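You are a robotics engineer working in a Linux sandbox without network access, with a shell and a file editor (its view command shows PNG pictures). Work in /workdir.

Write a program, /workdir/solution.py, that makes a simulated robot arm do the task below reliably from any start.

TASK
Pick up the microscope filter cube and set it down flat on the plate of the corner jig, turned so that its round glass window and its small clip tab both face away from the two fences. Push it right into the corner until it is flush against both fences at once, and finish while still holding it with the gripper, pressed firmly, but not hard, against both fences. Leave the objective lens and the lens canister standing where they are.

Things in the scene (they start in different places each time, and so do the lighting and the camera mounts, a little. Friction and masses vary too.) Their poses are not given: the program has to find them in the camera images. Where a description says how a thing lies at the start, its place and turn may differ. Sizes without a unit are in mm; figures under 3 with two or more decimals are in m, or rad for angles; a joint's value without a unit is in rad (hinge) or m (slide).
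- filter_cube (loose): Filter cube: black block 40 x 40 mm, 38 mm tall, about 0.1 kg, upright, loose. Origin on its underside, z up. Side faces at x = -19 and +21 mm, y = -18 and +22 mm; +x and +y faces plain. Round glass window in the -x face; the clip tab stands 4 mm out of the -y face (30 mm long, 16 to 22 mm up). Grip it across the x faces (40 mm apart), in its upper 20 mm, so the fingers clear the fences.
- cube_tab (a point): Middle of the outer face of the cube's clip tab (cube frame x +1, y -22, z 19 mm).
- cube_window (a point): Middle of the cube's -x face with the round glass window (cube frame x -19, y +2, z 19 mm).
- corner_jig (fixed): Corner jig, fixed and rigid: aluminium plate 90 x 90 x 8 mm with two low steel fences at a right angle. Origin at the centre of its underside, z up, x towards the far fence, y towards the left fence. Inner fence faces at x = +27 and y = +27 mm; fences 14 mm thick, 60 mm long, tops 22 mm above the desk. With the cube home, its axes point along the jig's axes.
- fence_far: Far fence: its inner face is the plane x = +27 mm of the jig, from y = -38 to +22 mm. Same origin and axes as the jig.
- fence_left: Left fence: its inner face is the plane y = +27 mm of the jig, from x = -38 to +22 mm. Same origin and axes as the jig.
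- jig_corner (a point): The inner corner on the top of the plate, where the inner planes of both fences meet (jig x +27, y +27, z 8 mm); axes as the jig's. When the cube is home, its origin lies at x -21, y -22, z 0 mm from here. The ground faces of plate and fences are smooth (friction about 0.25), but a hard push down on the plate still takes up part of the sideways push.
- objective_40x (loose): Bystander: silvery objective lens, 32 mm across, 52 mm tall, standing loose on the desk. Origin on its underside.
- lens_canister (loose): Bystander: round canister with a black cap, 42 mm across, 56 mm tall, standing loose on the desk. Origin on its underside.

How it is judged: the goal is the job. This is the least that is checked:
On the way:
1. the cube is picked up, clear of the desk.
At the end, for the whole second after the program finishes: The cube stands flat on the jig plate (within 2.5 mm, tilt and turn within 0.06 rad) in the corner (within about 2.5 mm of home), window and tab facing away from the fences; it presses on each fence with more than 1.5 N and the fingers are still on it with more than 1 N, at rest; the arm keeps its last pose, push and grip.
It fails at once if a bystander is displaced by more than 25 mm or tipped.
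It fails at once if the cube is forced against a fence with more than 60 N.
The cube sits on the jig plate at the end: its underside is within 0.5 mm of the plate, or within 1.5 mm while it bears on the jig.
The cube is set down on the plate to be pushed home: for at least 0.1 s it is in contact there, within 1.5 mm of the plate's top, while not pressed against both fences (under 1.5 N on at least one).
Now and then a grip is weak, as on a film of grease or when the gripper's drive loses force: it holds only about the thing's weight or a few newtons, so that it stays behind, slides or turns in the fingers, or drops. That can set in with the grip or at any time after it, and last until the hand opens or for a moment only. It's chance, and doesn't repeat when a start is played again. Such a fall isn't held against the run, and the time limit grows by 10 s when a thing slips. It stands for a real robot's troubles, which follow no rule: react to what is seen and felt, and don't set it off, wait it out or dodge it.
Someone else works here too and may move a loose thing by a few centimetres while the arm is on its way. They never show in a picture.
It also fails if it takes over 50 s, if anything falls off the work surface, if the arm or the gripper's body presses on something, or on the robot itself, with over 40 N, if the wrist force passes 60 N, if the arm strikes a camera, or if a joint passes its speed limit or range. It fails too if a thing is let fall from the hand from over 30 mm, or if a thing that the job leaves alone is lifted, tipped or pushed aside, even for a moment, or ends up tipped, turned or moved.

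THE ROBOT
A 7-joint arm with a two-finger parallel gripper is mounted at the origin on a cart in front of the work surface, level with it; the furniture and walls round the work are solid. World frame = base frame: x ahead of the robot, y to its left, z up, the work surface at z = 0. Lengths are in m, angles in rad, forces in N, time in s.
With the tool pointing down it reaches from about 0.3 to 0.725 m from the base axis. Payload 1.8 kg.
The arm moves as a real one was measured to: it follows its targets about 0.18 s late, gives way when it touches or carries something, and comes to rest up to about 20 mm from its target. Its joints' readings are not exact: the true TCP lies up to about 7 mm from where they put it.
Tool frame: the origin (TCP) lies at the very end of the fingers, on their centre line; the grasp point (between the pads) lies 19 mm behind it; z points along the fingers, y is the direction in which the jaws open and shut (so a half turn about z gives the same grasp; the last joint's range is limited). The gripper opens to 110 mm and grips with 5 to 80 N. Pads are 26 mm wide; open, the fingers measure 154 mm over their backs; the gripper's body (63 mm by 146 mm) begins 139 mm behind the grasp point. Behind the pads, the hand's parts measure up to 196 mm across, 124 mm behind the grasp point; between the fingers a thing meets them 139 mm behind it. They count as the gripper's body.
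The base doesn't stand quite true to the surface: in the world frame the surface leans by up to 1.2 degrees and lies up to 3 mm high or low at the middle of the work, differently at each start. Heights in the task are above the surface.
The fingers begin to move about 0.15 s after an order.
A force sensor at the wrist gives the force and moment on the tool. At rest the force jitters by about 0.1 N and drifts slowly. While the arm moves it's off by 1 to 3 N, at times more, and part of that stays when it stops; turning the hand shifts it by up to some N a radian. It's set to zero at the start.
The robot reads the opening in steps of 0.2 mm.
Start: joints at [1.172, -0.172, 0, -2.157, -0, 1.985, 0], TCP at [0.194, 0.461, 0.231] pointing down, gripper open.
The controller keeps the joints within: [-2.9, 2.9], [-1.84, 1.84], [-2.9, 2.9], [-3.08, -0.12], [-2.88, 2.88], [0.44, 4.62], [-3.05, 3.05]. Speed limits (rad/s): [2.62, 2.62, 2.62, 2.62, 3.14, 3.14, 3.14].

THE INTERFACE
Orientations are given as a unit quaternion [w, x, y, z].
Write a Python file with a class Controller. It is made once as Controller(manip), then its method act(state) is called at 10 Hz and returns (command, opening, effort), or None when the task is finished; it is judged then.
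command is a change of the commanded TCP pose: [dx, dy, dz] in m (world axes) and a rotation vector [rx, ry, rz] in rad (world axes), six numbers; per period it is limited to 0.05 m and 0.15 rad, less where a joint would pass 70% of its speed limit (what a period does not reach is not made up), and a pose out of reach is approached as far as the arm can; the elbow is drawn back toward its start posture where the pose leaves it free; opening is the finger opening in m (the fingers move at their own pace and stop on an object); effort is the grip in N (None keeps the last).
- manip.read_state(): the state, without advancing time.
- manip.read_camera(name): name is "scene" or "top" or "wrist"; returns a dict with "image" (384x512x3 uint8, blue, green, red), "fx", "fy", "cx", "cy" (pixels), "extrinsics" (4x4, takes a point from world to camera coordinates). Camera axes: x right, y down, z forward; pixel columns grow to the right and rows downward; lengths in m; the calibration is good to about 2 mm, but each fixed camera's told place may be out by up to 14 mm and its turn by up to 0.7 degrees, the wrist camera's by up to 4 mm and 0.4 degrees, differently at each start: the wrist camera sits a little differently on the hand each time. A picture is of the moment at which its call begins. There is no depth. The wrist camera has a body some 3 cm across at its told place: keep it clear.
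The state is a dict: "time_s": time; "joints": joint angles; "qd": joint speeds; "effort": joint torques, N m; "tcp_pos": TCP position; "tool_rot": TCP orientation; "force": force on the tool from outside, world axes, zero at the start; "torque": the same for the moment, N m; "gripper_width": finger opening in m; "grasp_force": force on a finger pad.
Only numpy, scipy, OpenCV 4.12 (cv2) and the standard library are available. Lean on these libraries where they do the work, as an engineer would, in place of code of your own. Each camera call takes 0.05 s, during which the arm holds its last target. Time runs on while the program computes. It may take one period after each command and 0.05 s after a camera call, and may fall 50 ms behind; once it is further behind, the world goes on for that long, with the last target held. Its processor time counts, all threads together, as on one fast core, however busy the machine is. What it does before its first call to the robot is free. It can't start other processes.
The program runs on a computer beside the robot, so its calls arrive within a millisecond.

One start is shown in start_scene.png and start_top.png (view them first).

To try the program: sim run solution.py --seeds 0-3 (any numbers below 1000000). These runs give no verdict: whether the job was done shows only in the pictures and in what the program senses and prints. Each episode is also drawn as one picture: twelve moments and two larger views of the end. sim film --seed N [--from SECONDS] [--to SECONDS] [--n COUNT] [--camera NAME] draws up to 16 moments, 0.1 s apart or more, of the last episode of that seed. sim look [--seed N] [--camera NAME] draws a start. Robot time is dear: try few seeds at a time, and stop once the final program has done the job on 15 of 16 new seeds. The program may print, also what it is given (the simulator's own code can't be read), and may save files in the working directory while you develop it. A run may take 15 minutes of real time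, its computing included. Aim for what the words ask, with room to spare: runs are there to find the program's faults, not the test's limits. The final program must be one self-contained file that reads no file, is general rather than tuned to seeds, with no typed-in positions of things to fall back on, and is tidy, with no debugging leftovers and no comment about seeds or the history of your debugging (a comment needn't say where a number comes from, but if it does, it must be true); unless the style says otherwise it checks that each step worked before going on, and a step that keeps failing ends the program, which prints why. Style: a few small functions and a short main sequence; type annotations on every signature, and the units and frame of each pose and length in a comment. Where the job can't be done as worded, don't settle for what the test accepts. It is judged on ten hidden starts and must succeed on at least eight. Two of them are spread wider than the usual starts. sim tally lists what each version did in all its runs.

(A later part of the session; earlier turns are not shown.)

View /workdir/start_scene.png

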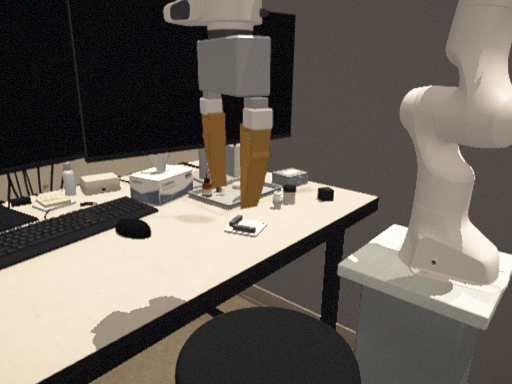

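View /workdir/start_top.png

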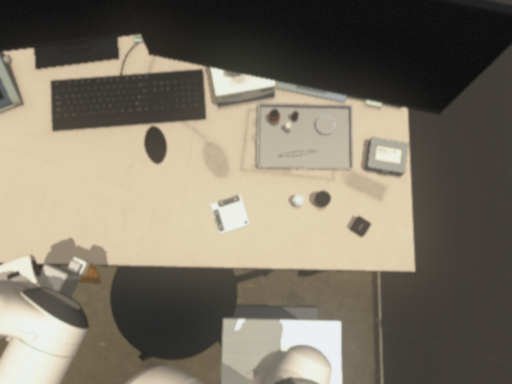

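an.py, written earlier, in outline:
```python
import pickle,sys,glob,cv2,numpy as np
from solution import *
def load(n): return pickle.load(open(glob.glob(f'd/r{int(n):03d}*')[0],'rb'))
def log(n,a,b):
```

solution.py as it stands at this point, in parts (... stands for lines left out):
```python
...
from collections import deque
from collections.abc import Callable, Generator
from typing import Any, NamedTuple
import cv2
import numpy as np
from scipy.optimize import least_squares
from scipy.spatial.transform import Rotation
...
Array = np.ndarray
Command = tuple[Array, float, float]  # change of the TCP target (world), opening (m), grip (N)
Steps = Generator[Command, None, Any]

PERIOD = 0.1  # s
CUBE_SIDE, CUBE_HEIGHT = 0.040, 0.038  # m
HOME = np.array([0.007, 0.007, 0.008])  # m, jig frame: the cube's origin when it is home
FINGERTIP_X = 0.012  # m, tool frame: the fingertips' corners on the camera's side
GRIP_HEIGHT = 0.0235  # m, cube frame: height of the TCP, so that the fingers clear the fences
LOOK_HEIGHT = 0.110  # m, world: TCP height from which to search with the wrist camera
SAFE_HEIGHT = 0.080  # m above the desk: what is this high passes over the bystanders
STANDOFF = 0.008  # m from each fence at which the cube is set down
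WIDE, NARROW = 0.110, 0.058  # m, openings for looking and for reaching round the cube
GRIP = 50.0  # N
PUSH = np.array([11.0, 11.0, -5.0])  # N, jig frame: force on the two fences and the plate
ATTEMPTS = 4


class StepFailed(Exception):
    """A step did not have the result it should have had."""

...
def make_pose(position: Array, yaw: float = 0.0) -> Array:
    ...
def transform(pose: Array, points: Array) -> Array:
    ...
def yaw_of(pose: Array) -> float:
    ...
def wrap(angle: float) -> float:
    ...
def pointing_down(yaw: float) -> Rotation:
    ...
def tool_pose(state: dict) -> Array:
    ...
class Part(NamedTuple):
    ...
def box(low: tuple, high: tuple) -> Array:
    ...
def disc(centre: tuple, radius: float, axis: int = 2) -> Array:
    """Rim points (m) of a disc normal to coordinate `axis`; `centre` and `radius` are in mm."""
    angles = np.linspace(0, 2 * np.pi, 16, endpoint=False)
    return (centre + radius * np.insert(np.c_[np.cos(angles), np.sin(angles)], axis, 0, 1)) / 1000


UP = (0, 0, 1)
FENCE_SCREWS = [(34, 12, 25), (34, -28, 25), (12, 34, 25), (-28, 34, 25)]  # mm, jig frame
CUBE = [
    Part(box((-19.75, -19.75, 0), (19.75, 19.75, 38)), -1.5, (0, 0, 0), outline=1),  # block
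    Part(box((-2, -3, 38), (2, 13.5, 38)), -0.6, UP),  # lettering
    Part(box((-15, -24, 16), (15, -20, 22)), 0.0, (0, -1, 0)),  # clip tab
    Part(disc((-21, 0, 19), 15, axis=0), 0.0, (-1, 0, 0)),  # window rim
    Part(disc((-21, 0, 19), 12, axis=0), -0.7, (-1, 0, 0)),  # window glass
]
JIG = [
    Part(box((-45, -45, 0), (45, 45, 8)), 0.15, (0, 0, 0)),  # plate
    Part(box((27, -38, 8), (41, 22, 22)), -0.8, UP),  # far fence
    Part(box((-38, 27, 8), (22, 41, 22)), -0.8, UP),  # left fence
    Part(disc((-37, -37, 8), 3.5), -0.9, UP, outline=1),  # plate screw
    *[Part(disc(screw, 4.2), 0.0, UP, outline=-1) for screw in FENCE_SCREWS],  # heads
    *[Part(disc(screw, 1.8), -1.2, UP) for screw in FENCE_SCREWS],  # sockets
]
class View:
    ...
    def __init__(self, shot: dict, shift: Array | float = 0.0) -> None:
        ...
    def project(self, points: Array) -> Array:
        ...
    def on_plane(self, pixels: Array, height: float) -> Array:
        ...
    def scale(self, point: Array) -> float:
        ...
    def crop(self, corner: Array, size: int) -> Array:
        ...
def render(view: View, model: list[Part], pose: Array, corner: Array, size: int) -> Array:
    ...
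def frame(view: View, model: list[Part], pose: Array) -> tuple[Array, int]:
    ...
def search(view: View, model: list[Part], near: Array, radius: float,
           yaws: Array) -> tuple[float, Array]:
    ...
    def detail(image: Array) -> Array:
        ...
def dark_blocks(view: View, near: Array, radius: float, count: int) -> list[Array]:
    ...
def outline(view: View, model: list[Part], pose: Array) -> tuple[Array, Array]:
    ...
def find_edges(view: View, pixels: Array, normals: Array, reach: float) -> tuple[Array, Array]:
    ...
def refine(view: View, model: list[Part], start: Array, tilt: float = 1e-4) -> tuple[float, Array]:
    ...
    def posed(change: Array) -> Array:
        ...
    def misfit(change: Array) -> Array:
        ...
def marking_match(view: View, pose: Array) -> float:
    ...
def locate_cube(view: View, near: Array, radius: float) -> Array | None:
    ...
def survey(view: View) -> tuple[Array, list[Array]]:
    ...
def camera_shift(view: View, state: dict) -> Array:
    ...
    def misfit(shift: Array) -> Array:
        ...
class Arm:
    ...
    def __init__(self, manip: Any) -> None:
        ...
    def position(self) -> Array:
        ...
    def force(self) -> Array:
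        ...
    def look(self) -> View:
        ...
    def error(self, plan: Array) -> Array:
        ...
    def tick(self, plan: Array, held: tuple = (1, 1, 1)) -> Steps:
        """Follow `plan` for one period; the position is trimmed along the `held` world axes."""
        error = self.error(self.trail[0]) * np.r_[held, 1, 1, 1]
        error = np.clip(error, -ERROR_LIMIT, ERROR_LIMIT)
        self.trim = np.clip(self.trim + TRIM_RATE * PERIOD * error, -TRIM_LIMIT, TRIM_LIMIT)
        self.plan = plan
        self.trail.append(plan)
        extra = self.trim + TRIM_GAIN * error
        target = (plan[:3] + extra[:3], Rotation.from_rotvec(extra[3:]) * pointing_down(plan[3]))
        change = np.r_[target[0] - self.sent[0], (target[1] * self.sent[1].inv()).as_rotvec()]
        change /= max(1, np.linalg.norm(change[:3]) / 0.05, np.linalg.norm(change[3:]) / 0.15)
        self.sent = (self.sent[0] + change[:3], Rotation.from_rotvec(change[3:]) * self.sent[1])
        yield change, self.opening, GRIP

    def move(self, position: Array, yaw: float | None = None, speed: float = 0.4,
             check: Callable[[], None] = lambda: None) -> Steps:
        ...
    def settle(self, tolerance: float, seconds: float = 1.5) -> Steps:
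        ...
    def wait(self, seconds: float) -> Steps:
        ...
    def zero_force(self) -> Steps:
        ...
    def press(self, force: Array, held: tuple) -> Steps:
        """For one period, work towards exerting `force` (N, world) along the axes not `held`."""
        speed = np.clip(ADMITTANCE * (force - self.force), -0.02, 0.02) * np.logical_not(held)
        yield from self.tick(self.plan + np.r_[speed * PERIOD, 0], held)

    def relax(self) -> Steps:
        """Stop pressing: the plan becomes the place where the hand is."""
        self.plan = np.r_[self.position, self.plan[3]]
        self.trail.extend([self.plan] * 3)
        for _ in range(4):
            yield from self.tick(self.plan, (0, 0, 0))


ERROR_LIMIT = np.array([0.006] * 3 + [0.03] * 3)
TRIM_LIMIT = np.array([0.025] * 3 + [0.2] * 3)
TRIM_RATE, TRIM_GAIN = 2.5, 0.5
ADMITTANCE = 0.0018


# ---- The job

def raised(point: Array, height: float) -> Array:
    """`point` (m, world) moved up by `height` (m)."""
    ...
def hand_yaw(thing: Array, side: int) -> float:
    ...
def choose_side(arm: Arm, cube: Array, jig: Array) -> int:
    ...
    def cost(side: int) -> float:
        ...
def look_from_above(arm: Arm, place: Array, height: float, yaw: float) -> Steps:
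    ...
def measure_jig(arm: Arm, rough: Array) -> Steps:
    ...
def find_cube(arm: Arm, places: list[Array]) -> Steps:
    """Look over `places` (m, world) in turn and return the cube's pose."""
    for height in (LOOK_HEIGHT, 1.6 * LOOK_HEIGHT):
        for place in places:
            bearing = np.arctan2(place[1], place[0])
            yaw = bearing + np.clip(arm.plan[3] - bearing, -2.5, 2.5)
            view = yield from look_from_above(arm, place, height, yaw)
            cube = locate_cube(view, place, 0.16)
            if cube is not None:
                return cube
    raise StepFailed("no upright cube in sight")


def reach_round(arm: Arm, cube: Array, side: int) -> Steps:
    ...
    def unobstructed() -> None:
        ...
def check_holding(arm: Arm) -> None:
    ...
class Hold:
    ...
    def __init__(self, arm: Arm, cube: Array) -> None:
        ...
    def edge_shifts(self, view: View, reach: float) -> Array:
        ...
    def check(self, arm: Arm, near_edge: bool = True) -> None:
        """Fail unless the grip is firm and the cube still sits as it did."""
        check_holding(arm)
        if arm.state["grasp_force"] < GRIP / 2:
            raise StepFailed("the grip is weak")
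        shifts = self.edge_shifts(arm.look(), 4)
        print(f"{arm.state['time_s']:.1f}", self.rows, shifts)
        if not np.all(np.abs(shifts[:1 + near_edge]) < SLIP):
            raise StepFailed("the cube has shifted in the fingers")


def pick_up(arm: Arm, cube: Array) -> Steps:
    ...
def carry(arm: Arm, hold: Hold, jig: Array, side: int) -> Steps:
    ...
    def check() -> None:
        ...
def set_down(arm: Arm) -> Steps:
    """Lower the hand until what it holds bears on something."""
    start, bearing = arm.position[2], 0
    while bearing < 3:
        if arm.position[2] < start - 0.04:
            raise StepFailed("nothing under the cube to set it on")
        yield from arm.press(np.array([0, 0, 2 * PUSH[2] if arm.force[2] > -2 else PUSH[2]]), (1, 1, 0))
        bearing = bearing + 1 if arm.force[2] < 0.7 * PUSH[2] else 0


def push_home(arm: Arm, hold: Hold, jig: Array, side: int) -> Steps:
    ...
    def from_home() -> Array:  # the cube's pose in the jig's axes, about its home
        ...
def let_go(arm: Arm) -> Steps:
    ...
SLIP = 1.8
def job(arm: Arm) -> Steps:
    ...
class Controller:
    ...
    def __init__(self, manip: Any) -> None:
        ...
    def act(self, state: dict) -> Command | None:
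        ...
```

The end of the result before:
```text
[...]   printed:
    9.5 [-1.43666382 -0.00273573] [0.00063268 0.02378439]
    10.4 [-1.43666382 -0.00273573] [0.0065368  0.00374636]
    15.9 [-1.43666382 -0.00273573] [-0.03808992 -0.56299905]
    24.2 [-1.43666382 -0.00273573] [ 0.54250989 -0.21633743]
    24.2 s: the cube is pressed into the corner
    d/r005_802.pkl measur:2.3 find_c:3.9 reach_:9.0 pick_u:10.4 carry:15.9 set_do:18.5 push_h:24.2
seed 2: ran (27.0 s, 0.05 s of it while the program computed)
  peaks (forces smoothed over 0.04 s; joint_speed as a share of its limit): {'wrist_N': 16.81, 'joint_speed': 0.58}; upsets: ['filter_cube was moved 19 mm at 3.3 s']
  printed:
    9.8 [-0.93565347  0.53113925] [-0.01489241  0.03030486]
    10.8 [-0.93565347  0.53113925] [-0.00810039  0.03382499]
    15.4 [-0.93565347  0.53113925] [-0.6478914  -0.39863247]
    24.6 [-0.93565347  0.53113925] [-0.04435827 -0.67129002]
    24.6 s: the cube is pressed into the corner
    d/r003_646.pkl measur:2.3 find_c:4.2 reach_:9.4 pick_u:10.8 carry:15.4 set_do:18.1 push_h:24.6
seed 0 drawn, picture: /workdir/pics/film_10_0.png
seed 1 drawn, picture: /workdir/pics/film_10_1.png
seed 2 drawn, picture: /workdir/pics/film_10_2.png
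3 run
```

```bash
cd /workdir; python3 an.py log 4 15.5 28 | cut -c1-200; python3 - <<'E'
from an import *
T=[cv2.resize((255*(load(n)[1][-1][1]['image'][130:310,160:400]/255.)**.6).astype('u1'),None,fx=2.2,fy=2.2,interpolation=cv2.INTER_CUBIC) for n in (4,5,3)]
cv2.imwrite('m.png',np.hstack(T))
for n in (4,5,3):
    L,P,EV,_=load(n);d={e[0]:e[1] for e in EV};print(transform(np.linalg.inv(d['measure_jig=']),L[-1][0]['tcp_pos'])*1e3)
E
```

View /workdir/pics/film_10_0.png

View /workdir/m.png

```text
15.56 [571.2 182.  103.9] [ 2.2 -4.  22.9] [-3.  3. -6.] trim [  3.  -5.   5. -13.   5.   9.] F [  2.  -16.5   0.7] [-8. -6.  0.] 37.6 50.0
15.66 [570.6 180.7 101.3] [ 1.6 -5.4 29.9] [-5.  7. -8.] trim [  2.  -3.   5. -12.   3.  11.] F [  0.9 -16.8   1. ] [-7. -9. -1.] 37.6 50.0
15.76 [568.1 181.5  95.7] [-0.9 -4.6 32.7] [-8. 16. -5.] trim [  3.  -2.   4. -10.  -1.  12.] F [  1.2 -17.5   0.8] [-4. -4. -1.] 37.6 50.0
15.86 [566.4 184.1  86.9] [-2.6 -1.9 29.8] [-8. 20. -1.] trim [ 3. -2.  2. -8. -6. 13.] F [  1.8 -18.2   1. ] [-0. -4. -0.] 37.6 50.0
15.96 [566.7 187.2  75.3] [-2.3  1.1 20.4] [-5. 17.  3.] trim [  4.  -2.   1.  -7. -10.  12.] F [  2.  -18.4   1.4] [ 3. -6. -1.] 37.6 50.0
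16.06 [567.6 188.5  63.1] [-1.4  2.5  8.2] [-1. 13.  4.] trim [  4.  -2.   1.  -7. -14.  11.] F [  1.4 -17.6   1.3] [ 4. -6.  0.] 37.6 50.0
16.16 [568.1 187.6  53.6] [-1.   1.5 -1.3] [-0. 11.  2.] trim [  5.  -3.   2.  -7. -17.  11.] F [  2.3 -17.7   2. ] [ 1. -5. -1.] 37.6 50.0
16.26 [568.3 185.4  49.2] [-0.8 -0.7 -5.7] [-1. 12. -2.] trim [  5.  -3.   3.  -6. -19.  11.] F [  2.2 -17.3   2.2] [-4. -3. -0.] 37.6 50.0
16.36 [569.1 183.8  49.2] [ 0.1 -2.2 -5.7] [-3. 10. -4.] trim [  5.  -2.   5.  -6. -22.  12.] F [  2.2 -17.    1.1] [-6. -5. -0.] 37.6 50.0
16.46 [569.9 183.8  49.9] [ 0.8 -2.2 -5. ] [-4.  8. -3.] trim [  4.  -2.   6.  -5. -24.  13.] F [  2.2 -17.2   1. ] [-5. -5. -0.] 37.6 50.0
16.56 [570.3 184.9  51.4] [ 1.2 -1.1 -3.5] [-4.  5. -1.] trim [  4.  -1.   7.  -4. -25.  13.] F [  2.4 -17.4   1.4] [-2. -3. -2.] 37.6 50.0
16.66 [570.7 186.3  53.2] [ 1.6  0.3 -1.8] [-5.  1.  2.] trim [  4.  -1.   7.  -2. -25.  12.] F [  2.6 -17.9   0.9] [ 2. -1.  0.] 37.6 50.0
16.76 [571.2 187.1  54.6] [ 2.1  1.  -0.3] [-5. -1.  3.] trim [  3.  -2.   7.  -1. -25.  12.] F [  2.6 -18.2   1.1] [ 3. -2. -1.] 37.6 50.0
16.86 [571.7 186.7  55.4] [2.6 0.6 0.4] [-7. -3.  3.] trim [  3.  -2.   7.  -1. -25.  12.] F [  2.  -17.6   0.9] [ 1. -2. -0.] 37.6 50.0
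17.01 [572.2 184.7  55.3] [ 3.2 -1.4  0.4] [-8. -3.  1.] trim [  3.  -2.   7.  -1. -25.  12.] F [  2.1 -17.    0.9] [-3. -2.  1.] 37.6 50.0
17.11 [572.6 183.6  55.2] [ 3.5 -2.5  0.3] [-9. -4. -0.] trim [  3.  -2.   7.  -1. -25.  12.] F [  2.2 -17.8   0.3] [-2. -1.  0.] 37.6 50.0
17.21 [572.7 183.   55.1] [ 3.6 -3.1  2.1] [-11.  -4.  -0.] trim [  2.  -1.   7.   2. -24.  12.] F [ 0.  -0.2  0.5] [-2. -0.  0.] 37.6 50.0
17.31 [572.6 183.   55. ] [ 3.6 -3.1  3.9] [-11.  -4.   0.] trim [  1.  -0.   7.   4. -23.  12.] F [ 0.3 -0.1  0.4] [-1. -2.  1.] 37.6 50.0
17.41 [571.9 184.   54.7] [ 2.8 -2.   5.4] [-9. -2.  1.] trim [  1.   0.   7.   7. -23.  11.] F [-0.1  0.2  0.6] [-2. -3.  0.] 37.6 50.0
17.51 [570.2 185.6  53.8] [ 1.2 -0.4  6.5] [-6.  0.  2.] trim [  0.   1.   7.   8. -23.  11.] F [ 0.1 -0.   0.9] [-2.  0. -1.] 37.6 50.0
17.61 [569.  186.7  52.4] [-0.1  0.6  7. ] [-4.  1.  2.] trim [  0.   0.   7.   9. -23.  11.] F [ 0.2 -0.9  0.7] [ 1.  0. -1.] 37.6 50.0
17.71 [568.3 186.6  50.8] [-0.8  0.5  7.3] [-3.  1.  2.] trim [  1.   0.   7.  10. -23.  10.] F [ 0.8 -0.4  0.3] [ 2. -1.  2.] 37.6 50.0
17.81 [568.1 185.6  49.5] [-1.  -0.4  7.7] [-3. -0.  1.] trim [  1.   0.   7.  11. -23.  10.] F [ 0.2 -0.3  0.1] [-0. -1. -2.] 37.6 50.0
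17.91 [568.  184.5  48.4] [-1.  -1.6  8.5] [-3. -1.  0.] trim [  1.   1.   7.  12. -23.  10.] F [-0.1 -0.5  0.5] [-3. -2. -0.] 37.6 50.0
18.01 [567.9 183.8  47.5] [-1.2 -2.2  9.5] [-3. -2. -0.] trim [  1.   1.   7.  12. -23.  10.] F [ 0.  -0.2  0.1] [-4. -1. -1.] 37.6 50.0
18.11 [567.6 183.9  46.9] [-1.5 -2.1 10.7] [-2. -2. -0.] trim [  2.   2.   7.  13. -22.  10.] F [ 0.  -0.2 -0. ] [-4. -1. -1.] 37.6 50.0
18.21 [567.3 184.7  46.1] [-1.8 -1.4 11.7] [-2. -2. -0.] trim [  2.   2.   7.  13. -22.  10.] F [0.7 0.1 0.4] [-3.  0. -0.] 37.6 50.0
18.31 [567.2 185.7  44.7] [-1.9 -0.4 12.1] [-1. -2.  0.] trim [  3.   2.   7.  14. -21.  10.] F [-0.   0.2 -0.1] [-3. -2. -1.] 37.6 50.0
18.41 [567.2 186.2  42.8] [-1.9  0.1 12. ] [-1. -1.  1.] trim [  3.   2.   7.  14. -21.  10.] F [ 0.3 -0.1 -0.3] [-0. -1. -1.] 37.6 50.0
18.51 [567.3 186.2  40.7] [-1.8  0.1 11.6] [-0. -1.  1.] trim [  4.   2.   7.  14. -21.  10.] F [ 0.3 -0.3 -0. ] [-1. -1. -1.] 37.6 50.0
18.61 [567.5 185.6  38.5] [-1.5 -0.4 11.3] [-1. -0.  0.] trim [  4.   2.   7.  14. -21.   9.] F [ 0.4 -0.6  0.3] [-2. -3. -0.] 37.6 50.0
18.71 [568.2 185.4  37.5] [-0.9 -0.7 11.8] [ 0. -1. -0.] trim [  4.   3.   7.  14. -20.   9.] F [-0.  -0.4 -2. ] [-2. -3. -0.] 37.6 50.0
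18.81 [568.8 185.4  37.5] [-0.3 -0.7 12.2] [ 1. -3. -0.] trim [  4.   3.   7.  14. -20.  10.] F [ 0.5 -0.3 -2.5] [-7. 13.  1.] 37.6 50.0
18.91 [568.9 185.4  37.4] [-0.2 -0.6 12.5] [ 0. -3. -0.] trim [  4.   3.   7.  14. -19.  10.] F [ 0.5  0.3 -3.2] [-13.  14.  -1.] 37.6 50.0
19.01 [568.9 185.5  37.4] [-0.2 -0.6 12.7] [-0. -3. -0.] trim [  4.   3.   7.  14. -18.  10.] F [ 0.9  0.5 -3.7] [-17.  20.   1.] 37.6 50.0
19.11 [568.8 185.5  37.4] [-0.2 -0.6 12.8] [-0. -3. -0.] trim [  4.   3.   7.  14. -17.  10.] F [ 0.6  0.6 -4.3] [-20.  16.   0.] 37.6 50.0
19.21 [568.8 185.5  37.4] [-2.2 -1.5 12.8] [-0. -3. -0.] trim [  4.   3.   7.  14. -16.  10.] F [ 0.8  0.5 -4.7] [-21.  20.   0.] 37.6 50.0
19.31 [568.8 185.4  37.3] [-4.2 -2.3 12.8] [ 0. -3. -0.] trim [  4.   3.   7.  14. -16.  10.] F [ 0.9  0.6 -5.1] [-20.  21.   1.] 37.6 50.0
19.41 [568.8 185.4  37.4] [-6.2 -3.2 12.8] [ 0. -3. -0.] trim [  4.   3.   7.  14. -15.  10.] F [ 1.1  0.6 -4.9] [-20.  25.  -1.] 37.6 50.0
19.51 [569.  185.5  37.4] [-8.1 -3.9 13. ] [ 1. -3. -0.] trim [  4.   3.   7.  13. -14.  10.] F [ 0.8  0.6 -4. ] [-18.  22.  -0.] 37.6 50.0
19.61 [569.8 186.1  37.4] [-9.2 -4.4 13.3] [ 1. -4. -0.] trim [  4.   3.   7.  13. -13.  10.] F [ 0.6 -0.2 -3.6] [-15.  20.  -1.] 37.6 50.0
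19.71 [571.7 187.1  37.4] [-9.4 -4.3 13.4] [ 2. -5. -0.] trim [  4.   3.   7.  13. -12.  10.] F [ 1.2  0.5 -4.3] [-15.  22.   0.] 37.6 50.0
19.81 [574.3 188.3  37.3] [-8.8 -3.8 13.5] [ 3. -8.  0.] trim [  4.   3.   7.  12. -10.  10.] F [ 1.   0.5 -4.1] [-16.  24.  -1.] 37.6 50.0
19.91 [577.3 189.7  37.3] [-7.7 -3.3 13.5] [  4. -10.   0.] trim [ 4.  3.  7. 11. -7. 10.] F [ 1.2  0.6 -4.8] [-14.  25.  -1.] 37.6 50.0
20.01 [579.5 191.1  37.4] [-7.4 -2.4 13.4] [  5. -10.  -0.] trim [ 4.  3.  7. 10. -5. 10.] F [ 4.2  2.2 -6.3] [-108.  130.    2.] 37.6 50.0
20.11 [579.5 191.   37.4] [-9.3 -3.2 13.1] [ 3. -6.  0.] trim [ 4.  3.  7.  9. -3. 10.] F [ 3.9  1.4 -6.8] [-51. 129.  -0.] 37.6 50.0
20.21 [579.6 191.   37.5] [-11.   -3.9  12.8] [ 1. -2.  0.] trim [ 4.  3.  7.  9. -3. 10.] F [ 5.   1.4 -7. ] [-56. 148.   1.] 37.6 50.0
20.31 [579.7 191.   37.7] [-12.5  -4.6  12.6] [-1.  4.  0.] trim [ 4.  3.  7.  9. -4. 10.] F [ 5.6  1.6 -7.1] [-63. 176.   1.] 37.6 50.0
20.41 [579.8 191.1  37.8] [-13.9  -5.1  12.2] [-3.  7.  0.] trim [ 4.  3.  7. 10. -5. 10.] F [ 6.3  2.  -7.5] [-74. 200.   2.] 37.6 50.0
20.51 [579.9 191.1  37.8] [-15.3  -5.6  11.9] [-4.  9.  0.] trim [ 4.  3.  7. 11. -8. 10.] F [ 6.5  2.4 -7.3] [-82. 217.   2.] 37.6 50.0
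20.61 [580.  191.1  37.9] [-16.6  -6.1  11.4] [-4. 10.  0.] trim [  4.   3.   7.  12. -10.  10.] F [ 6.9  2.6 -7.6] [-89. 235.   4.] 37.6 50.0
20.71 [580.  191.1  37.9] [-18.   -6.6  11. ] [-4. 10.  0.] trim [  4.   3.   7.  13. -13.  10.] F [ 7.1  2.6 -7.2] [-91. 242.   2.] 37.6 50.0
20.81 [580.  191.1  37.9] [-19.2  -7.   10.7] [-3. 10.  0.] trim [  4.   3.   7.  14. -15.   9.] F [ 7.7  2.8 -7.3] [-96. 255.   5.] 37.6 50.0
20.91 [580.1 191.1  37.9] [-20.3  -7.4  10.2] [-3. 10.  0.] trim [  4.   3.   7.  15. -18.   9.] F [ 8.   2.9 -7.3] [-102.  270.    4.] 37.6 50.0
21.01 [580.1 191.1  37.9] [-21.4  -7.8   9.8] [-3. 10.  0.] trim [  4.   3.   7.  15. -20.   9.] F [ 8.5  3.  -7.4] [-105.  283.    3.] 37.6 50.0
21.11 [580.1 191.1  38. ] [-22.4  -8.2   9.4] [-3. 10.  0.] trim [  4.   3.   7.  16. -22.   9.] F [ 8.6  3.3 -7.4] [-109.  294.    4.] 37.6 50.0
21.21 [580.2 191.2  38. ] [-23.4  -8.5   9. ] [-3. 10.  0.] trim [  4.   3.   7.  17. -25.   9.] F [ 9.1  3.3 -7.4] [-114.  305.    4.] 37.6 50.0
21.31 [580.2 191.2  38. ] [-24.3  -8.9   8.7] [-3. 10.  0.] trim [  4.   3.   7.  18. -28.   9.] F [ 9.4  3.4 -7.1] [-114.  313.    3.] 37.6 50.0
21.41 [580.2 191.2  38. ] [-25.2  -9.2   8.3] [-3. 10.  0.] trim [  4.   3.   7.  19. -30.   9.] F [ 9.6  3.1 -7.3] [-117.  319.    4.] 37.6 50.0
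21.51 [580.2 191.2  38. ] [-26.1  -9.6   7.9] [-3. 10.  0.] trim [  4.   3.   7.  20. -33.   9.] F [ 9.7  3.3 -7. ] [-119.  328.    4.] 37.6 50.0
21.61 [580.3 191.2  38. ] [-26.9  -9.9   7.6] [-3. 10.  0.] trim [  4.   3.   7.  20. -35.   9.] F [ 9.9  3.5 -6.8] [-124.  335.    4.] 37.6 50.0
21.71 [580.3 191.2  38. ] [-27.7 -10.2   7.3] [-3. 10.  0.] trim [  4.   3.   7.  21. -37.   9.] F [10.   3.6 -6.7] [-127.  340.    5.] 37.6 50.0
21.81 [580.3 191.2  38. ] [-28.5 -10.5   7. ] [-3. 10.  0.] trim [  4.   3.   7.  22. -40.   9.] F [10.1  3.6 -6.7] [-130.  344.    5.] 37.6 50.0
21.91 [580.3 191.2  38.1] [-29.3 -10.8   6.7] [-3. 10.  0.] trim [  4.   3.   7.  23. -42.   9.] F [10.2  3.7 -6.8] [-131.  350.    6.] 37.6 50.0
22.01 [580.3 191.2  38.1] [-30.1 -11.1   6.4] [-3. 10.  0.] trim [  4.   3.   7.  24. -45.   9.] F [10.3  3.7 -6.7] [-133.  354.    5.] 37.6 50.0
22.11 [580.3 191.2  38.1] [-30.8 -11.3   6.1] [-3. 10.  0.] trim [  4.   3.   7.  25. -47.   9.] F [10.5  3.8 -6.6] [-136.  360.    5.] 37.6 50.0
22.21 [580.3 191.2  38.1] [-31.5 -11.6   5.8] [-3. 10.  0.] trim [  4.   3.   7.  26. -50.   9.] F [10.5  3.9 -6.5] [-136.  364.    5.] 37.6 50.0
22.31 [580.4 191.2  38.1] [-32.2 -11.8   5.6] [-3. 10.  0.] trim [  4.   3.   7.  26. -52.   9.] F [10.7  3.9 -6.5] [-138.  367.    5.] 37.6 50.0
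22.41 [580.4 191.2  38.1] [-32.9 -12.1   5.3] [-3. 10.  0.] trim [  4.   3.   7.  27. -55.   9.] F [10.7  3.8 -6.5] [-139.  371.    4.] 37.6 50.0
22.51 [580.4 191.3  38.1] [-33.6 -12.3   5.1] [-3. 10.  0.] trim [  4.   3.   7.  28. -57.   9.] F [10.9  3.8 -6.6] [-140.  375.    5.] 37.6 50.0
22.61 [580.4 191.3  38.1] [-34.2 -12.6   4.8] [-3. 10.  0.] trim [  4.   3.   7.  29. -60.   9.] F [11.2  3.9 -6.4] [-142.  377.    5.] 37.6 50.0
22.71 [580.4 191.3  38.1] [-34.9 -12.8   4.6] [-3. 10.  0.] trim [  4.   3.   7.  30. -62.   9.] F [10.9  3.9 -6.4] [-144.  380.    6.] 37.6 50.0
22.81 [580.4 191.3  38.1] [-35.5 -13.    4.3] [-3. 10.  0.] trim [  4.   3.   7.  30. -64.   9.] F [11.3  4.  -6.5] [-147.  387.    6.] 37.6 50.0
22.91 [580.4 191.3  38.1] [-36.  -13.3   4.1] [-3. 10.  0.] trim [  4.   3.   7.  31. -67.   9.] F [11.3  3.9 -6.4] [-146.  386.    6.] 37.6 50.0
23.01 [580.4 191.3  38.1] [-36.6 -13.5   3.8] [-3. 10.  0.] trim [  4.   3.   7.  32. -69.   9.] F [11.4  3.9 -6.5] [-148.  390.    6.] 37.6 50.0
23.11 [580.4 191.3  38.1] [-37.2 -13.7   3.6] [-3. 10.  0.] trim [  4.   3.   7.  33. -72.   9.] F [11.3  4.1 -6.4] [-150.  391.    7.] 37.6 50.0
23.21 [580.4 191.3  38.1] [-37.8 -13.9   3.3] [-3. 10.  0.] trim [  4.   3.   7.  34. -74.   9.] F [11.4  4.1 -6.3] [-153.  393.    7.] 37.6 50.0
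23.31 [580.4 191.3  38.1] [-38.3 -14.1   3.1] [-3. 10.  0.] trim [  4.   3.   7.  34. -76.   9.] F [11.5  4.  -6.4] [-152.  396.    6.] 37.6 50.0
23.41 [580.4 191.3  38.1] [-38.9 -14.3   2.9] [-3. 10.  0.] trim [  4.   3.   7.  35. -79.   9.] F [11.6  4.2 -6.4] [-152.  396.    5.] 37.6 50.0
23.51 [580.4 191.3  38.2] [-39.4 -14.5   2.6] [-3. 10.  0.] trim [  4.   3.   7.  36. -81.   9.] F [11.6  4.2 -6.4] [-155.  398.    7.] 37.6 50.0
23.61 [580.5 191.3  38.2] [-39.9 -14.7   2.3] [-3. 10.  0.] trim [  4.   3.   7.  37. -84.   9.] F [11.9  4.3 -6.5] [-157.  410.    5.] 37.6 50.0
23.71 [580.5 191.3  38.2] [-40.3 -14.8   2. ] [-3. 10.  0.] trim [  4.   3.   7.  38. -86.   9.] F [12.3  4.5 -6.7] [-163.  423.    7.] 37.6 50.0
23.81 [580.5 191.3  38.2] [-40.6 -14.9   1.7] [-3.  9.  0.] trim [  4.   3.   7.  38. -88.   9.] F [12.7  4.6 -7.1] [-168.  436.    6.] 37.6 50.0
23.91 [580.5 191.3  38.2] [-40.9 -15.    1.2] [-3.  9.  0.] trim [  4.   3.   7.  39. -91.   9.] F [12.9  4.9 -7.4] [-172.  449.    7.] 37.6 50.0
24.01 [580.6 191.3  38.2] [-41.1 -15.    0.8] [-3.  9.  0.] trim [  4.   3.   7.  40. -93.   9.] F [13.6  5.  -7.7] [-175.  460.    7.] 37.6 50.0
24.11 [580.6 191.3  38.2] [-41.2 -15.1   0.3] [-3.  9.  0.] trim [  4.   3.   7.  41. -95.   9.] F [13.6  4.9 -7.9] [-178.  471.    7.] 37.6 50.0
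24.21 [580.6 191.4  38.2] [-41.3 -15.1  -0.3] [-3.  9.  0.] trim [  4.   3.   7.  41. -98.   9.] F [14.   5.1 -7.9] [-183.  485.    7.] 37.6 50.0
24.31 [580.6 191.4  38.2] [-41.3 -15.1  -0.8] [-3.  9.  0.] trim [   4.    3.    7.   42. -100.    9.] F [14.4  5.3 -8.2] [-187.  494.    7.] 37.6 50.0
24.41 [580.6 191.4  38.2] [-41.3 -15.1  -1.4] [-3.  9.  0.] trim [   4.    3.    7.   43. -102.    9.] F [14.7  5.3 -8.4] [-192.  507.    6.] 37.6 50.0
24.51 [580.7 191.4  38.2] [-41.2 -15.   -2. ] [-3.  9.  0.] trim [   4.    3.    7.   44. -105.    9.] F [14.9  5.6 -8.3] [-195.  515.    8.] 37.6 50.0
24.61 [580.7 191.4  38.2] [-41.1 -15.   -2.5] [-3.  9.  0.] trim [   4.    3.    7.   44. -107.    9.] F [14.9  5.4 -8. ] [-194.  523.    8.] 37.6 50.0
24.71 [580.7 191.4  38.3] [-41.  -14.9  -3. ] [-3.  9.  0.] trim [   4.    3.    7.   45. -109.    8.] F [15.3  5.6 -7.7] [-199.  529.    6.] 37.6 50.0
24.81 [580.7 191.4  38.3] [-40.8 -14.8  -3.4] [-3.  9.  0.] trim [   4.    3.    7.   46. -111.    8.] F [15.7  5.6 -7.6] [-200.  538.    7.] 37.6 50.0
24.91 [580.8 191.4  38.3] [-40.5 -14.8  -3.9] [-3.  9.  0.] trim [   4.    3.    7.   46. -113.    8.] F [15.8  5.6 -7.5] [-203.  542.    6.] 37.6 50.0
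25.01 [580.8 191.4  38.3] [-40.3 -14.7  -4.3] [-2.  8.  0.] trim [   4.    3.    7.   47. -115.    8.] F [15.8  5.8 -7.4] [-201.  543.    8.] 37.6 50.0
25.11 [580.7 191.4  38.3] [-40.2 -14.6  -4.6] [-2.  6.  0.] trim [   4.    3.    7.   47. -117.    8.] F [15.4  5.6 -6.7] [-200.  540.    9.] 37.6 50.0
25.21 [580.7 191.4  38.3] [-40.1 -14.5  -5. ] [-1.  4.  0.] trim [   4.    3.    7.   47. -118.    8.] F [15.2  5.5 -6.9] [-197.  536.    7.] 37.6 50.0
25.31 [580.7 191.5  38.3] [-40.1 -14.5  -5. ] [-0.  3.  0.] trim [   4.    3.    7.   47. -118.    8.] F [15.1  5.5 -6.6] [-195.  531.    6.] 37.6 50.0
25.41 [580.7 191.5  38.3] [-40.2 -14.5  -5. ] [-0.  2.  0.] trim [   4.    3.    7.   47. -118.    8.] F [15.   5.2 -6.2] [-196.  528.    5.] 37.6 50.0
25.51 [580.7 191.5  38.2] [-40.2 -14.5  -5. ] [-0.  1.  0.] trim [   4.    3.    7.   47. -118.    8.] F [14.9  5.5 -6.4] [-196.  528.    5.] 37.6 50.0
25.61 [580.7 191.5  38.3] [-40.2 -14.5  -5. ] [-0.  1.  0.] trim [   4.    3.    7.   47. -118.    8.] F [14.9  5.4 -6.3] [-195.  527.    5.] 37.6 50.0
25.71 [580.7 191.5  38.2] [-40.2 -14.5  -5. ] [-0.  1.  0.] trim [   4.    3.    7.   47. -118.    8.] F [15.2  5.4 -6.3] [-196.  527.    6.] 37.6 50.0
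25.86 [580.7 191.5  38.2] [-40.2 -14.5  -5. ] [-0.  1.  0.] trim [   4.    3.    7.   47. -118.    8.] F [15.1  5.3 -6.4] [-197.  529.    4.] 37.6 50.0
25.96 [580.7 191.5  38.2] [-40.2 -14.5  -5. ] [-0.  1.  0.] trim [   4.    3.    7.   47. -118.    8.] F [15.1  5.5 -6.4] [-195.  527.    6.] 37.6 50.0
26.06 [580.7 191.5  38.2] [-40.2 -14.5  -5. ] [-0.  1.  0.] trim [   4.    3.    7.   47. -118.    8.] F [15.1  5.5 -6.6] [-195.  527.    7.] 37.6 50.0
26.16 [580.7 191.5  38.2] [-40.2 -14.5  -5. ] [-0.  1.  0.] trim [   4.    3.    7.   47. -118.    8.] F [15.   5.5 -6.3] [-196.  528.    7.] 37.6 50.0
26.26 [580.7 191.5  38.2] [-40.2 -14.5  -5. ] [-0.  1.  0.] trim [   4.    3.    7.   47. -118.    8.] F [15.   5.4 -6.4] [-194.  526.    6.] 37.6 50.0
26.36 [580.7 191.5  38.2] [-40.2 -14.5  -5. ] [-0.  1.  0.] trim [   4.    3.    7.   47. -118.    8.] F [15.   5.5 -6.4] [-195.  529.    7.] 37.6 50.0
26.46 [580.7 191.5  38.2] [-40.2 -14.5  -5. ] [-0.  1.  0.] trim [   4.    3.    7.   47. -118.    8.] F [15.1  5.4 -6.5] [-196.  528.    8.] 37.6 50.0
26.56 [580.7 191.5  38.2] [-40.2 -14.5  -5. ] [-0.  1.  0.] trim [   4.    3.    7.   47. -118.    8.] F [15.   5.2 -6.3] [-194.  528.    7.] 37.6 50.0
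26.66 [580.7 191.5  38.2] [-40.2 -14.5  -5. ] [-0.  1.  0.] trim [   4.    3.    7.   47. -118.    8.] F [15.   5.4 -6.5] [-196.  528.    8.] 37.6 50.0
26.76 [580.7 191.5  38.2] [-40.2 -14.5  -5. ] [-0.  1.  0.] trim [   4.    3.    7.   47. -118.    8.] F [15.   5.6 -6.3] [-194.  528.    7.] 37.6 50.0
[ 7.2  8.8 34.7]
[ 7.7  8.8 34.2]
[ 6.2  8.4 36.9]
```

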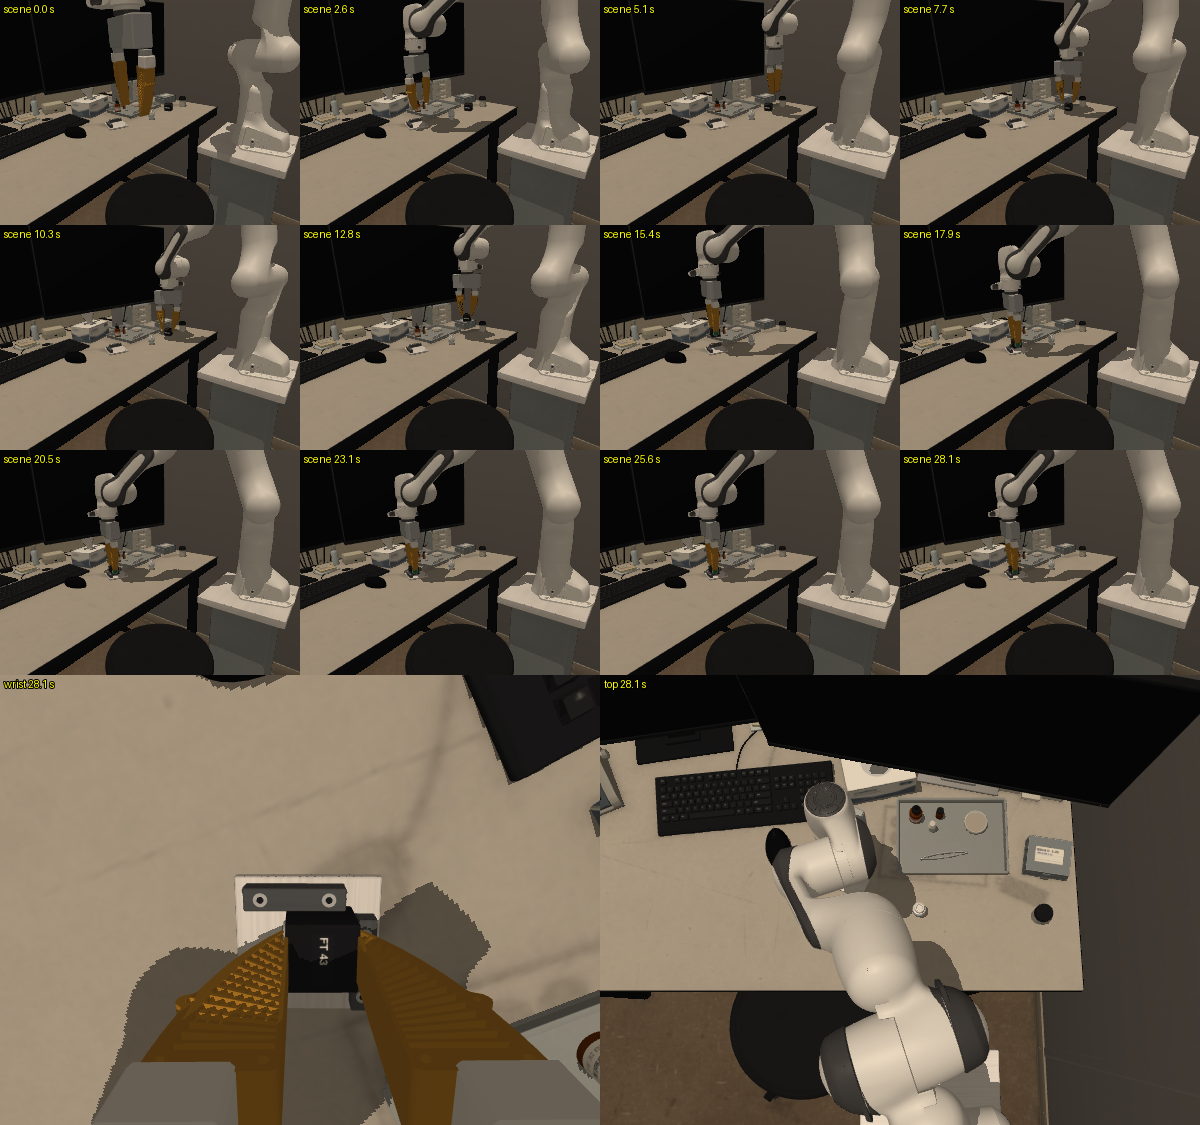

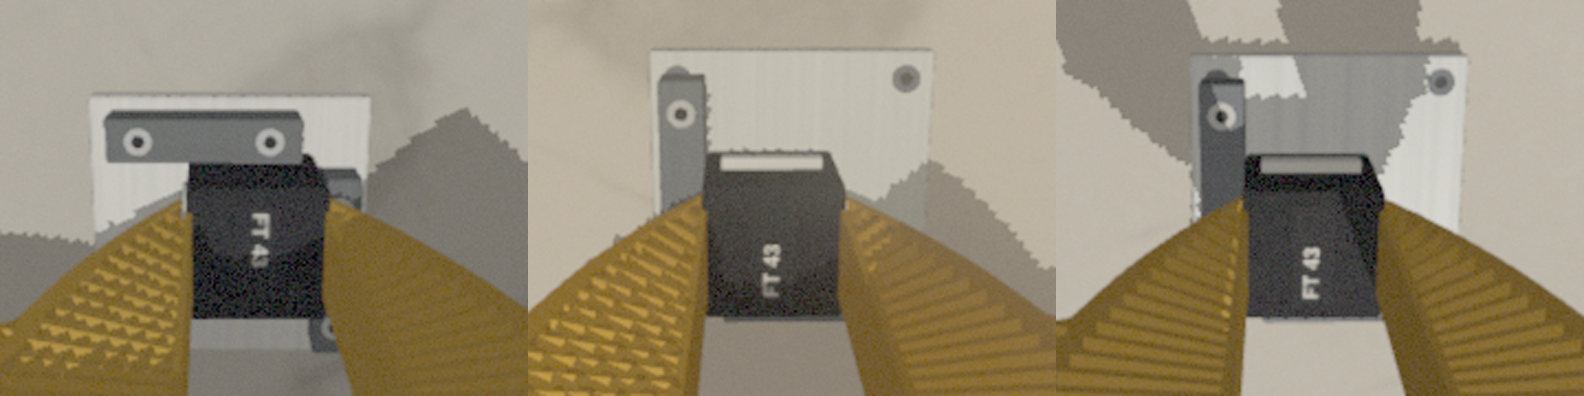

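```bash
cd /workdir; cat > edlib.py <<'E'
s=open('solution.py').read()
def sub(a,b):
    global s
    assert a in s,a
    s=s.replace(a,b)
def cut(a,b,new):
    global s
    i=s.index(a);j=s.index(b,i);s=s[:i]+new+s[j:]
def save(): open('solution.py','w').write(s)
E
cat > ed.py <<'E'
from edlib import *
sub("(34, 12, 25), (34, -28, 25), (12, 34, 25), (-28, 34, 25)","(34, 12, 22.5), (34, -28, 22.5), (12, 34, 22.5), (-28, 34, 22.5)")
sub("GRIP_HEIGHT = 0.0235","GRIP_HEIGHT = 0.0225")
sub("[11.0, 11.0, -5.0]","[10.0, 10.0, -6.0]")
sub("        extra = self.trim + TRIM_GAIN * error\n","""        extra = self.trim + TRIM_GAIN * error
        if not held[0]:  # a sideways push tilts the hand: lean against that
            extra[3:] += WRIST_GIVE * np.cross(self.force, UP)
""")
sub("ADMITTANCE = 0.0018","ADMITTANCE = 0.003\nWRIST_GIVE = 0.005")
sub("-0.02, 0.02) * np.logical_not","-0.025, 0.025) * np.logical_not")
sub("np.array([0, 0, 2 * PUSH[2] if arm.force[2] > -2 else PUSH[2]])","PUSH")
sub("0.7 * PUSH[2]","0.6 * PUSH[2]")
sub("""        for _ in range(4):
            yield from self.tick(self.plan, (0, 0, 0))""","""        self.trim[3:] = 0.0
        for _ in range(4):
            yield from self.tick(self.plan)""")
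sub('''    for height in (LOOK_HEIGHT, 1.6''','''    for height in (LOOK_HEIGHT, 1.6''')
sub('''        print(f"{arm.state['time_s']:.1f}", self.rows, shifts)\n''','')
save()
E
python3 ed.py
cat > rel.txt <<'E'
_es=Hold.edge_shifts
def es(s,v,r):
    x=_es(s,v,r); SH.append(np.round(x,1).tolist()); H[:]=[s]; return x
Hold.edge_shifts=es;SH=[];H=[]
_job=job
def job(arm):
    yield from _job(arm)
    yield from arm.wait(1.0)
    d={e[0]:e[1] for e in EV};J=d['measure_jig=']
    print('F',np.round(J[:3,:3].T@arm.force,1),'cube',np.round((np.linalg.inv(J)@tool_pose(arm.state)@H[0].pose)[:3,3]*1e3,1),'held',np.round(H[0].pose[:3,3]*1e3,1),'shift',np.round(arm.shift*1e3,1))
    def meas():
        v=arm.look();sh=_es(H[0],v,4);t=tool_pose(arm.state)
        return [transform(np.linalg.inv(J),v.on_plane(H[0].pixels[i].mean(0)+[0,H[0].rows[i]+sh[i]],J[2,3]+z))[1]*1e3 for i,z in((0,.046),(1,.008))]
    a=meas(); yield from arm.relax(); b=meas(); arm.opening=NARROW; yield from arm.wait(.6); c=meas()
    print('edges y',np.round([a,b,c],1).tolist()); print(SH)
E
python3 mkdev.py rel.txt; sim run dev.py --seeds 3-8
```

```text
seed 3: ran (26.07 s, 0.07 s of it while the program computed)
  peaks (forces smoothed over 0.04 s; joint_speed as a share of its limit): {'wrist_N': 15.48, 'joint_speed': 0.43}; upsets: ['filter_cube was moved 25 mm at 3.1 s']
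  printed:
    21.5 s: the cube is pressed into the corner
    F [ 9.2  9.5 -7.8] cube [ 6.3  8.2 11.6] held [-1.5  0.  22.1] shift [ 0.3 -0.2 -2.2]
    edges y [[29.9, -10.6], [29.5, -11.1], [27.7, -11.7]]
    [[-0.3, 1.0], [0.0, -0.1], [-0.0, -0.0], [0.1, -0.4], [0.1, -0.7]]
    d/r006_392.pkl measur:2.1 find_c:4.4 reach_:9.6 pick_u:10.9 carry:16.0 set_do:18.2 push_h:21.5
seed 4: ran (24.47 s, 0.07 s of it while the program computed)
  peaks (forces smoothed over 0.04 s; joint_speed as a share of its limit): {'wrist_N': 13.61, 'joint_speed': 0.42}
  printed:
    19.9 s: the cube is pressed into the corner
    F [ 9.   8.9 -6.9] cube [7.  7.7 7.7] held [-1.2  0.  22.2] shift [ 0.4 -1.9  1.2]
    edges y [[-11.1, 24.9], [-11.6, 24.4], [-11.7, 27.9]]
    [[-1.4, 0.2], [-0.0, 0.0], [-0.0, 0.0], [-0.1, 0.0], [-0.0, 3.7]]
    d/r009_5.pkl measur:2.5 find_c:4.2 reach_:9.1 pick_u:10.5 carry:14.5 set_do:17.1 push_h:19.9
seed 5: ran (26.0 s, 0.1 s of it while the program computed)
  peaks (forces smoothed over 0.04 s; joint_speed as a share of its limit): {'wrist_N': 14.5, 'joint_speed': 0.4}
  printed:
    21.4 s: the cube is pressed into the corner
    F [ 8.8  9.1 -8.2] cube [6.7 9.2 9.5] held [-0.3  0.  21.7] shift [ 1.4 -3.7 -0.3]
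    edges y [[-11.1, 25.4], [-11.4, 25.0], [-11.5, 28.5]]
    [[-0.3, 1.1], [-0.0, -0.1], [-0.0, -0.1], [-0.1, 0.1], [-0.1, 3.6]]
    d/r007_110.pkl measur:2.5 find_c:4.0 reach_:9.2 pick_u:10.7 carry:15.6 set_do:18.2 push_h:21.4
seed 6: ran (25.52 s, 0.12 s of it while the program computed)
  peaks (forces smoothed over 0.04 s; joint_speed as a share of its limit): {'wrist_N': 14.25, 'joint_speed': 0.36}
  printed:
    21.0 s: the cube is pressed into the corner
    F [ 8.8  8.8 -7.4] cube [7.2 7.7 7.5] held [-0.  0. 22.] shift [ 1.5  0.4 -3.6]
    edges y [[-11.0, 25.1], [-11.4, 24.7], [-11.6, 28.2]]
    [[-1.6, 0.0], [0.0, 0.0], [-0.0, 0.0], [-0.0, 0.1], [0.2, 3.7]]
    d/r008_276.pkl measur:2.5 find_c:4.7 reach_:9.5 pick_u:10.8 carry:15.8 set_do:18.4 push_h:21.0
seed 7: ran (27.45 s, 0.05 s of it while the program computed)
  peaks (forces smoothed over 0.04 s; joint_speed as a share of its limit): {'wrist_N': 14.91, 'joint_speed': 0.41}
  printed:
    22.9 s: the cube is pressed into the corner
    F [ 9.   9.3 -8.4] cube [7.  8.4 9.9] held [-1.   0.  22.6] shift [-0.5 -0.  -1.9]
    edges y [[-12.0, 24.6], [-12.4, 24.2], [-12.4, 29.1]]
    [[-0.5, 0.8], [0.0, -0.0], [0.1, 0.0], [0.0, 0.0], [0.0, 3.7]]
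    d/r010_905.pkl measur:2.1 find_c:4.7 reach_:10.4 pick_u:11.8 carry:17.6 set_do:20.0 push_h:22.9
seed 8: ran (26.3 s)
  peaks (forces smoothed over 0.04 s; joint_speed as a share of its limit): {'wrist_N': 14.14, 'joint_speed': 0.43}; upsets: ['filter_cube was moved 16 mm at 3.4 s']
  printed:
    21.8 s: the cube is pressed into the corner
    F [ 9.4  8.9 -7.1] cube [ 7.  10.1  8.7] held [-0.8  0.  22.5] shift [-0.6  0.6 -1.4]
    edges y [[-10.0, 26.4], [-10.9, 25.8], [-10.4, 28.5]]
    [[-0.4, 0.9], [0.0, 0.0], [-0.0, 0.0], [-0.2, -0.2], [0.2, 3.9]]
    d/r011_746.pkl measur:2.2 find_c:4.3 reach_:9.7 pick_u:11.1 carry:16.7 set_do:18.9 push_h:21.8
seed 3 drawn, picture: /workdir/pics/film_16_3.png
seed 4 drawn, picture: /workdir/pics/film_16_4.png
seed 5 drawn, picture: /workdir/pics/film_16_5.png
seed 6 drawn, picture: /workdir/pics/film_16_6.png
seed 7 drawn, picture: /workdir/pics/film_16_7.png
seed 8 drawn, picture: /workdir/pics/film_16_8.png
6 run
```

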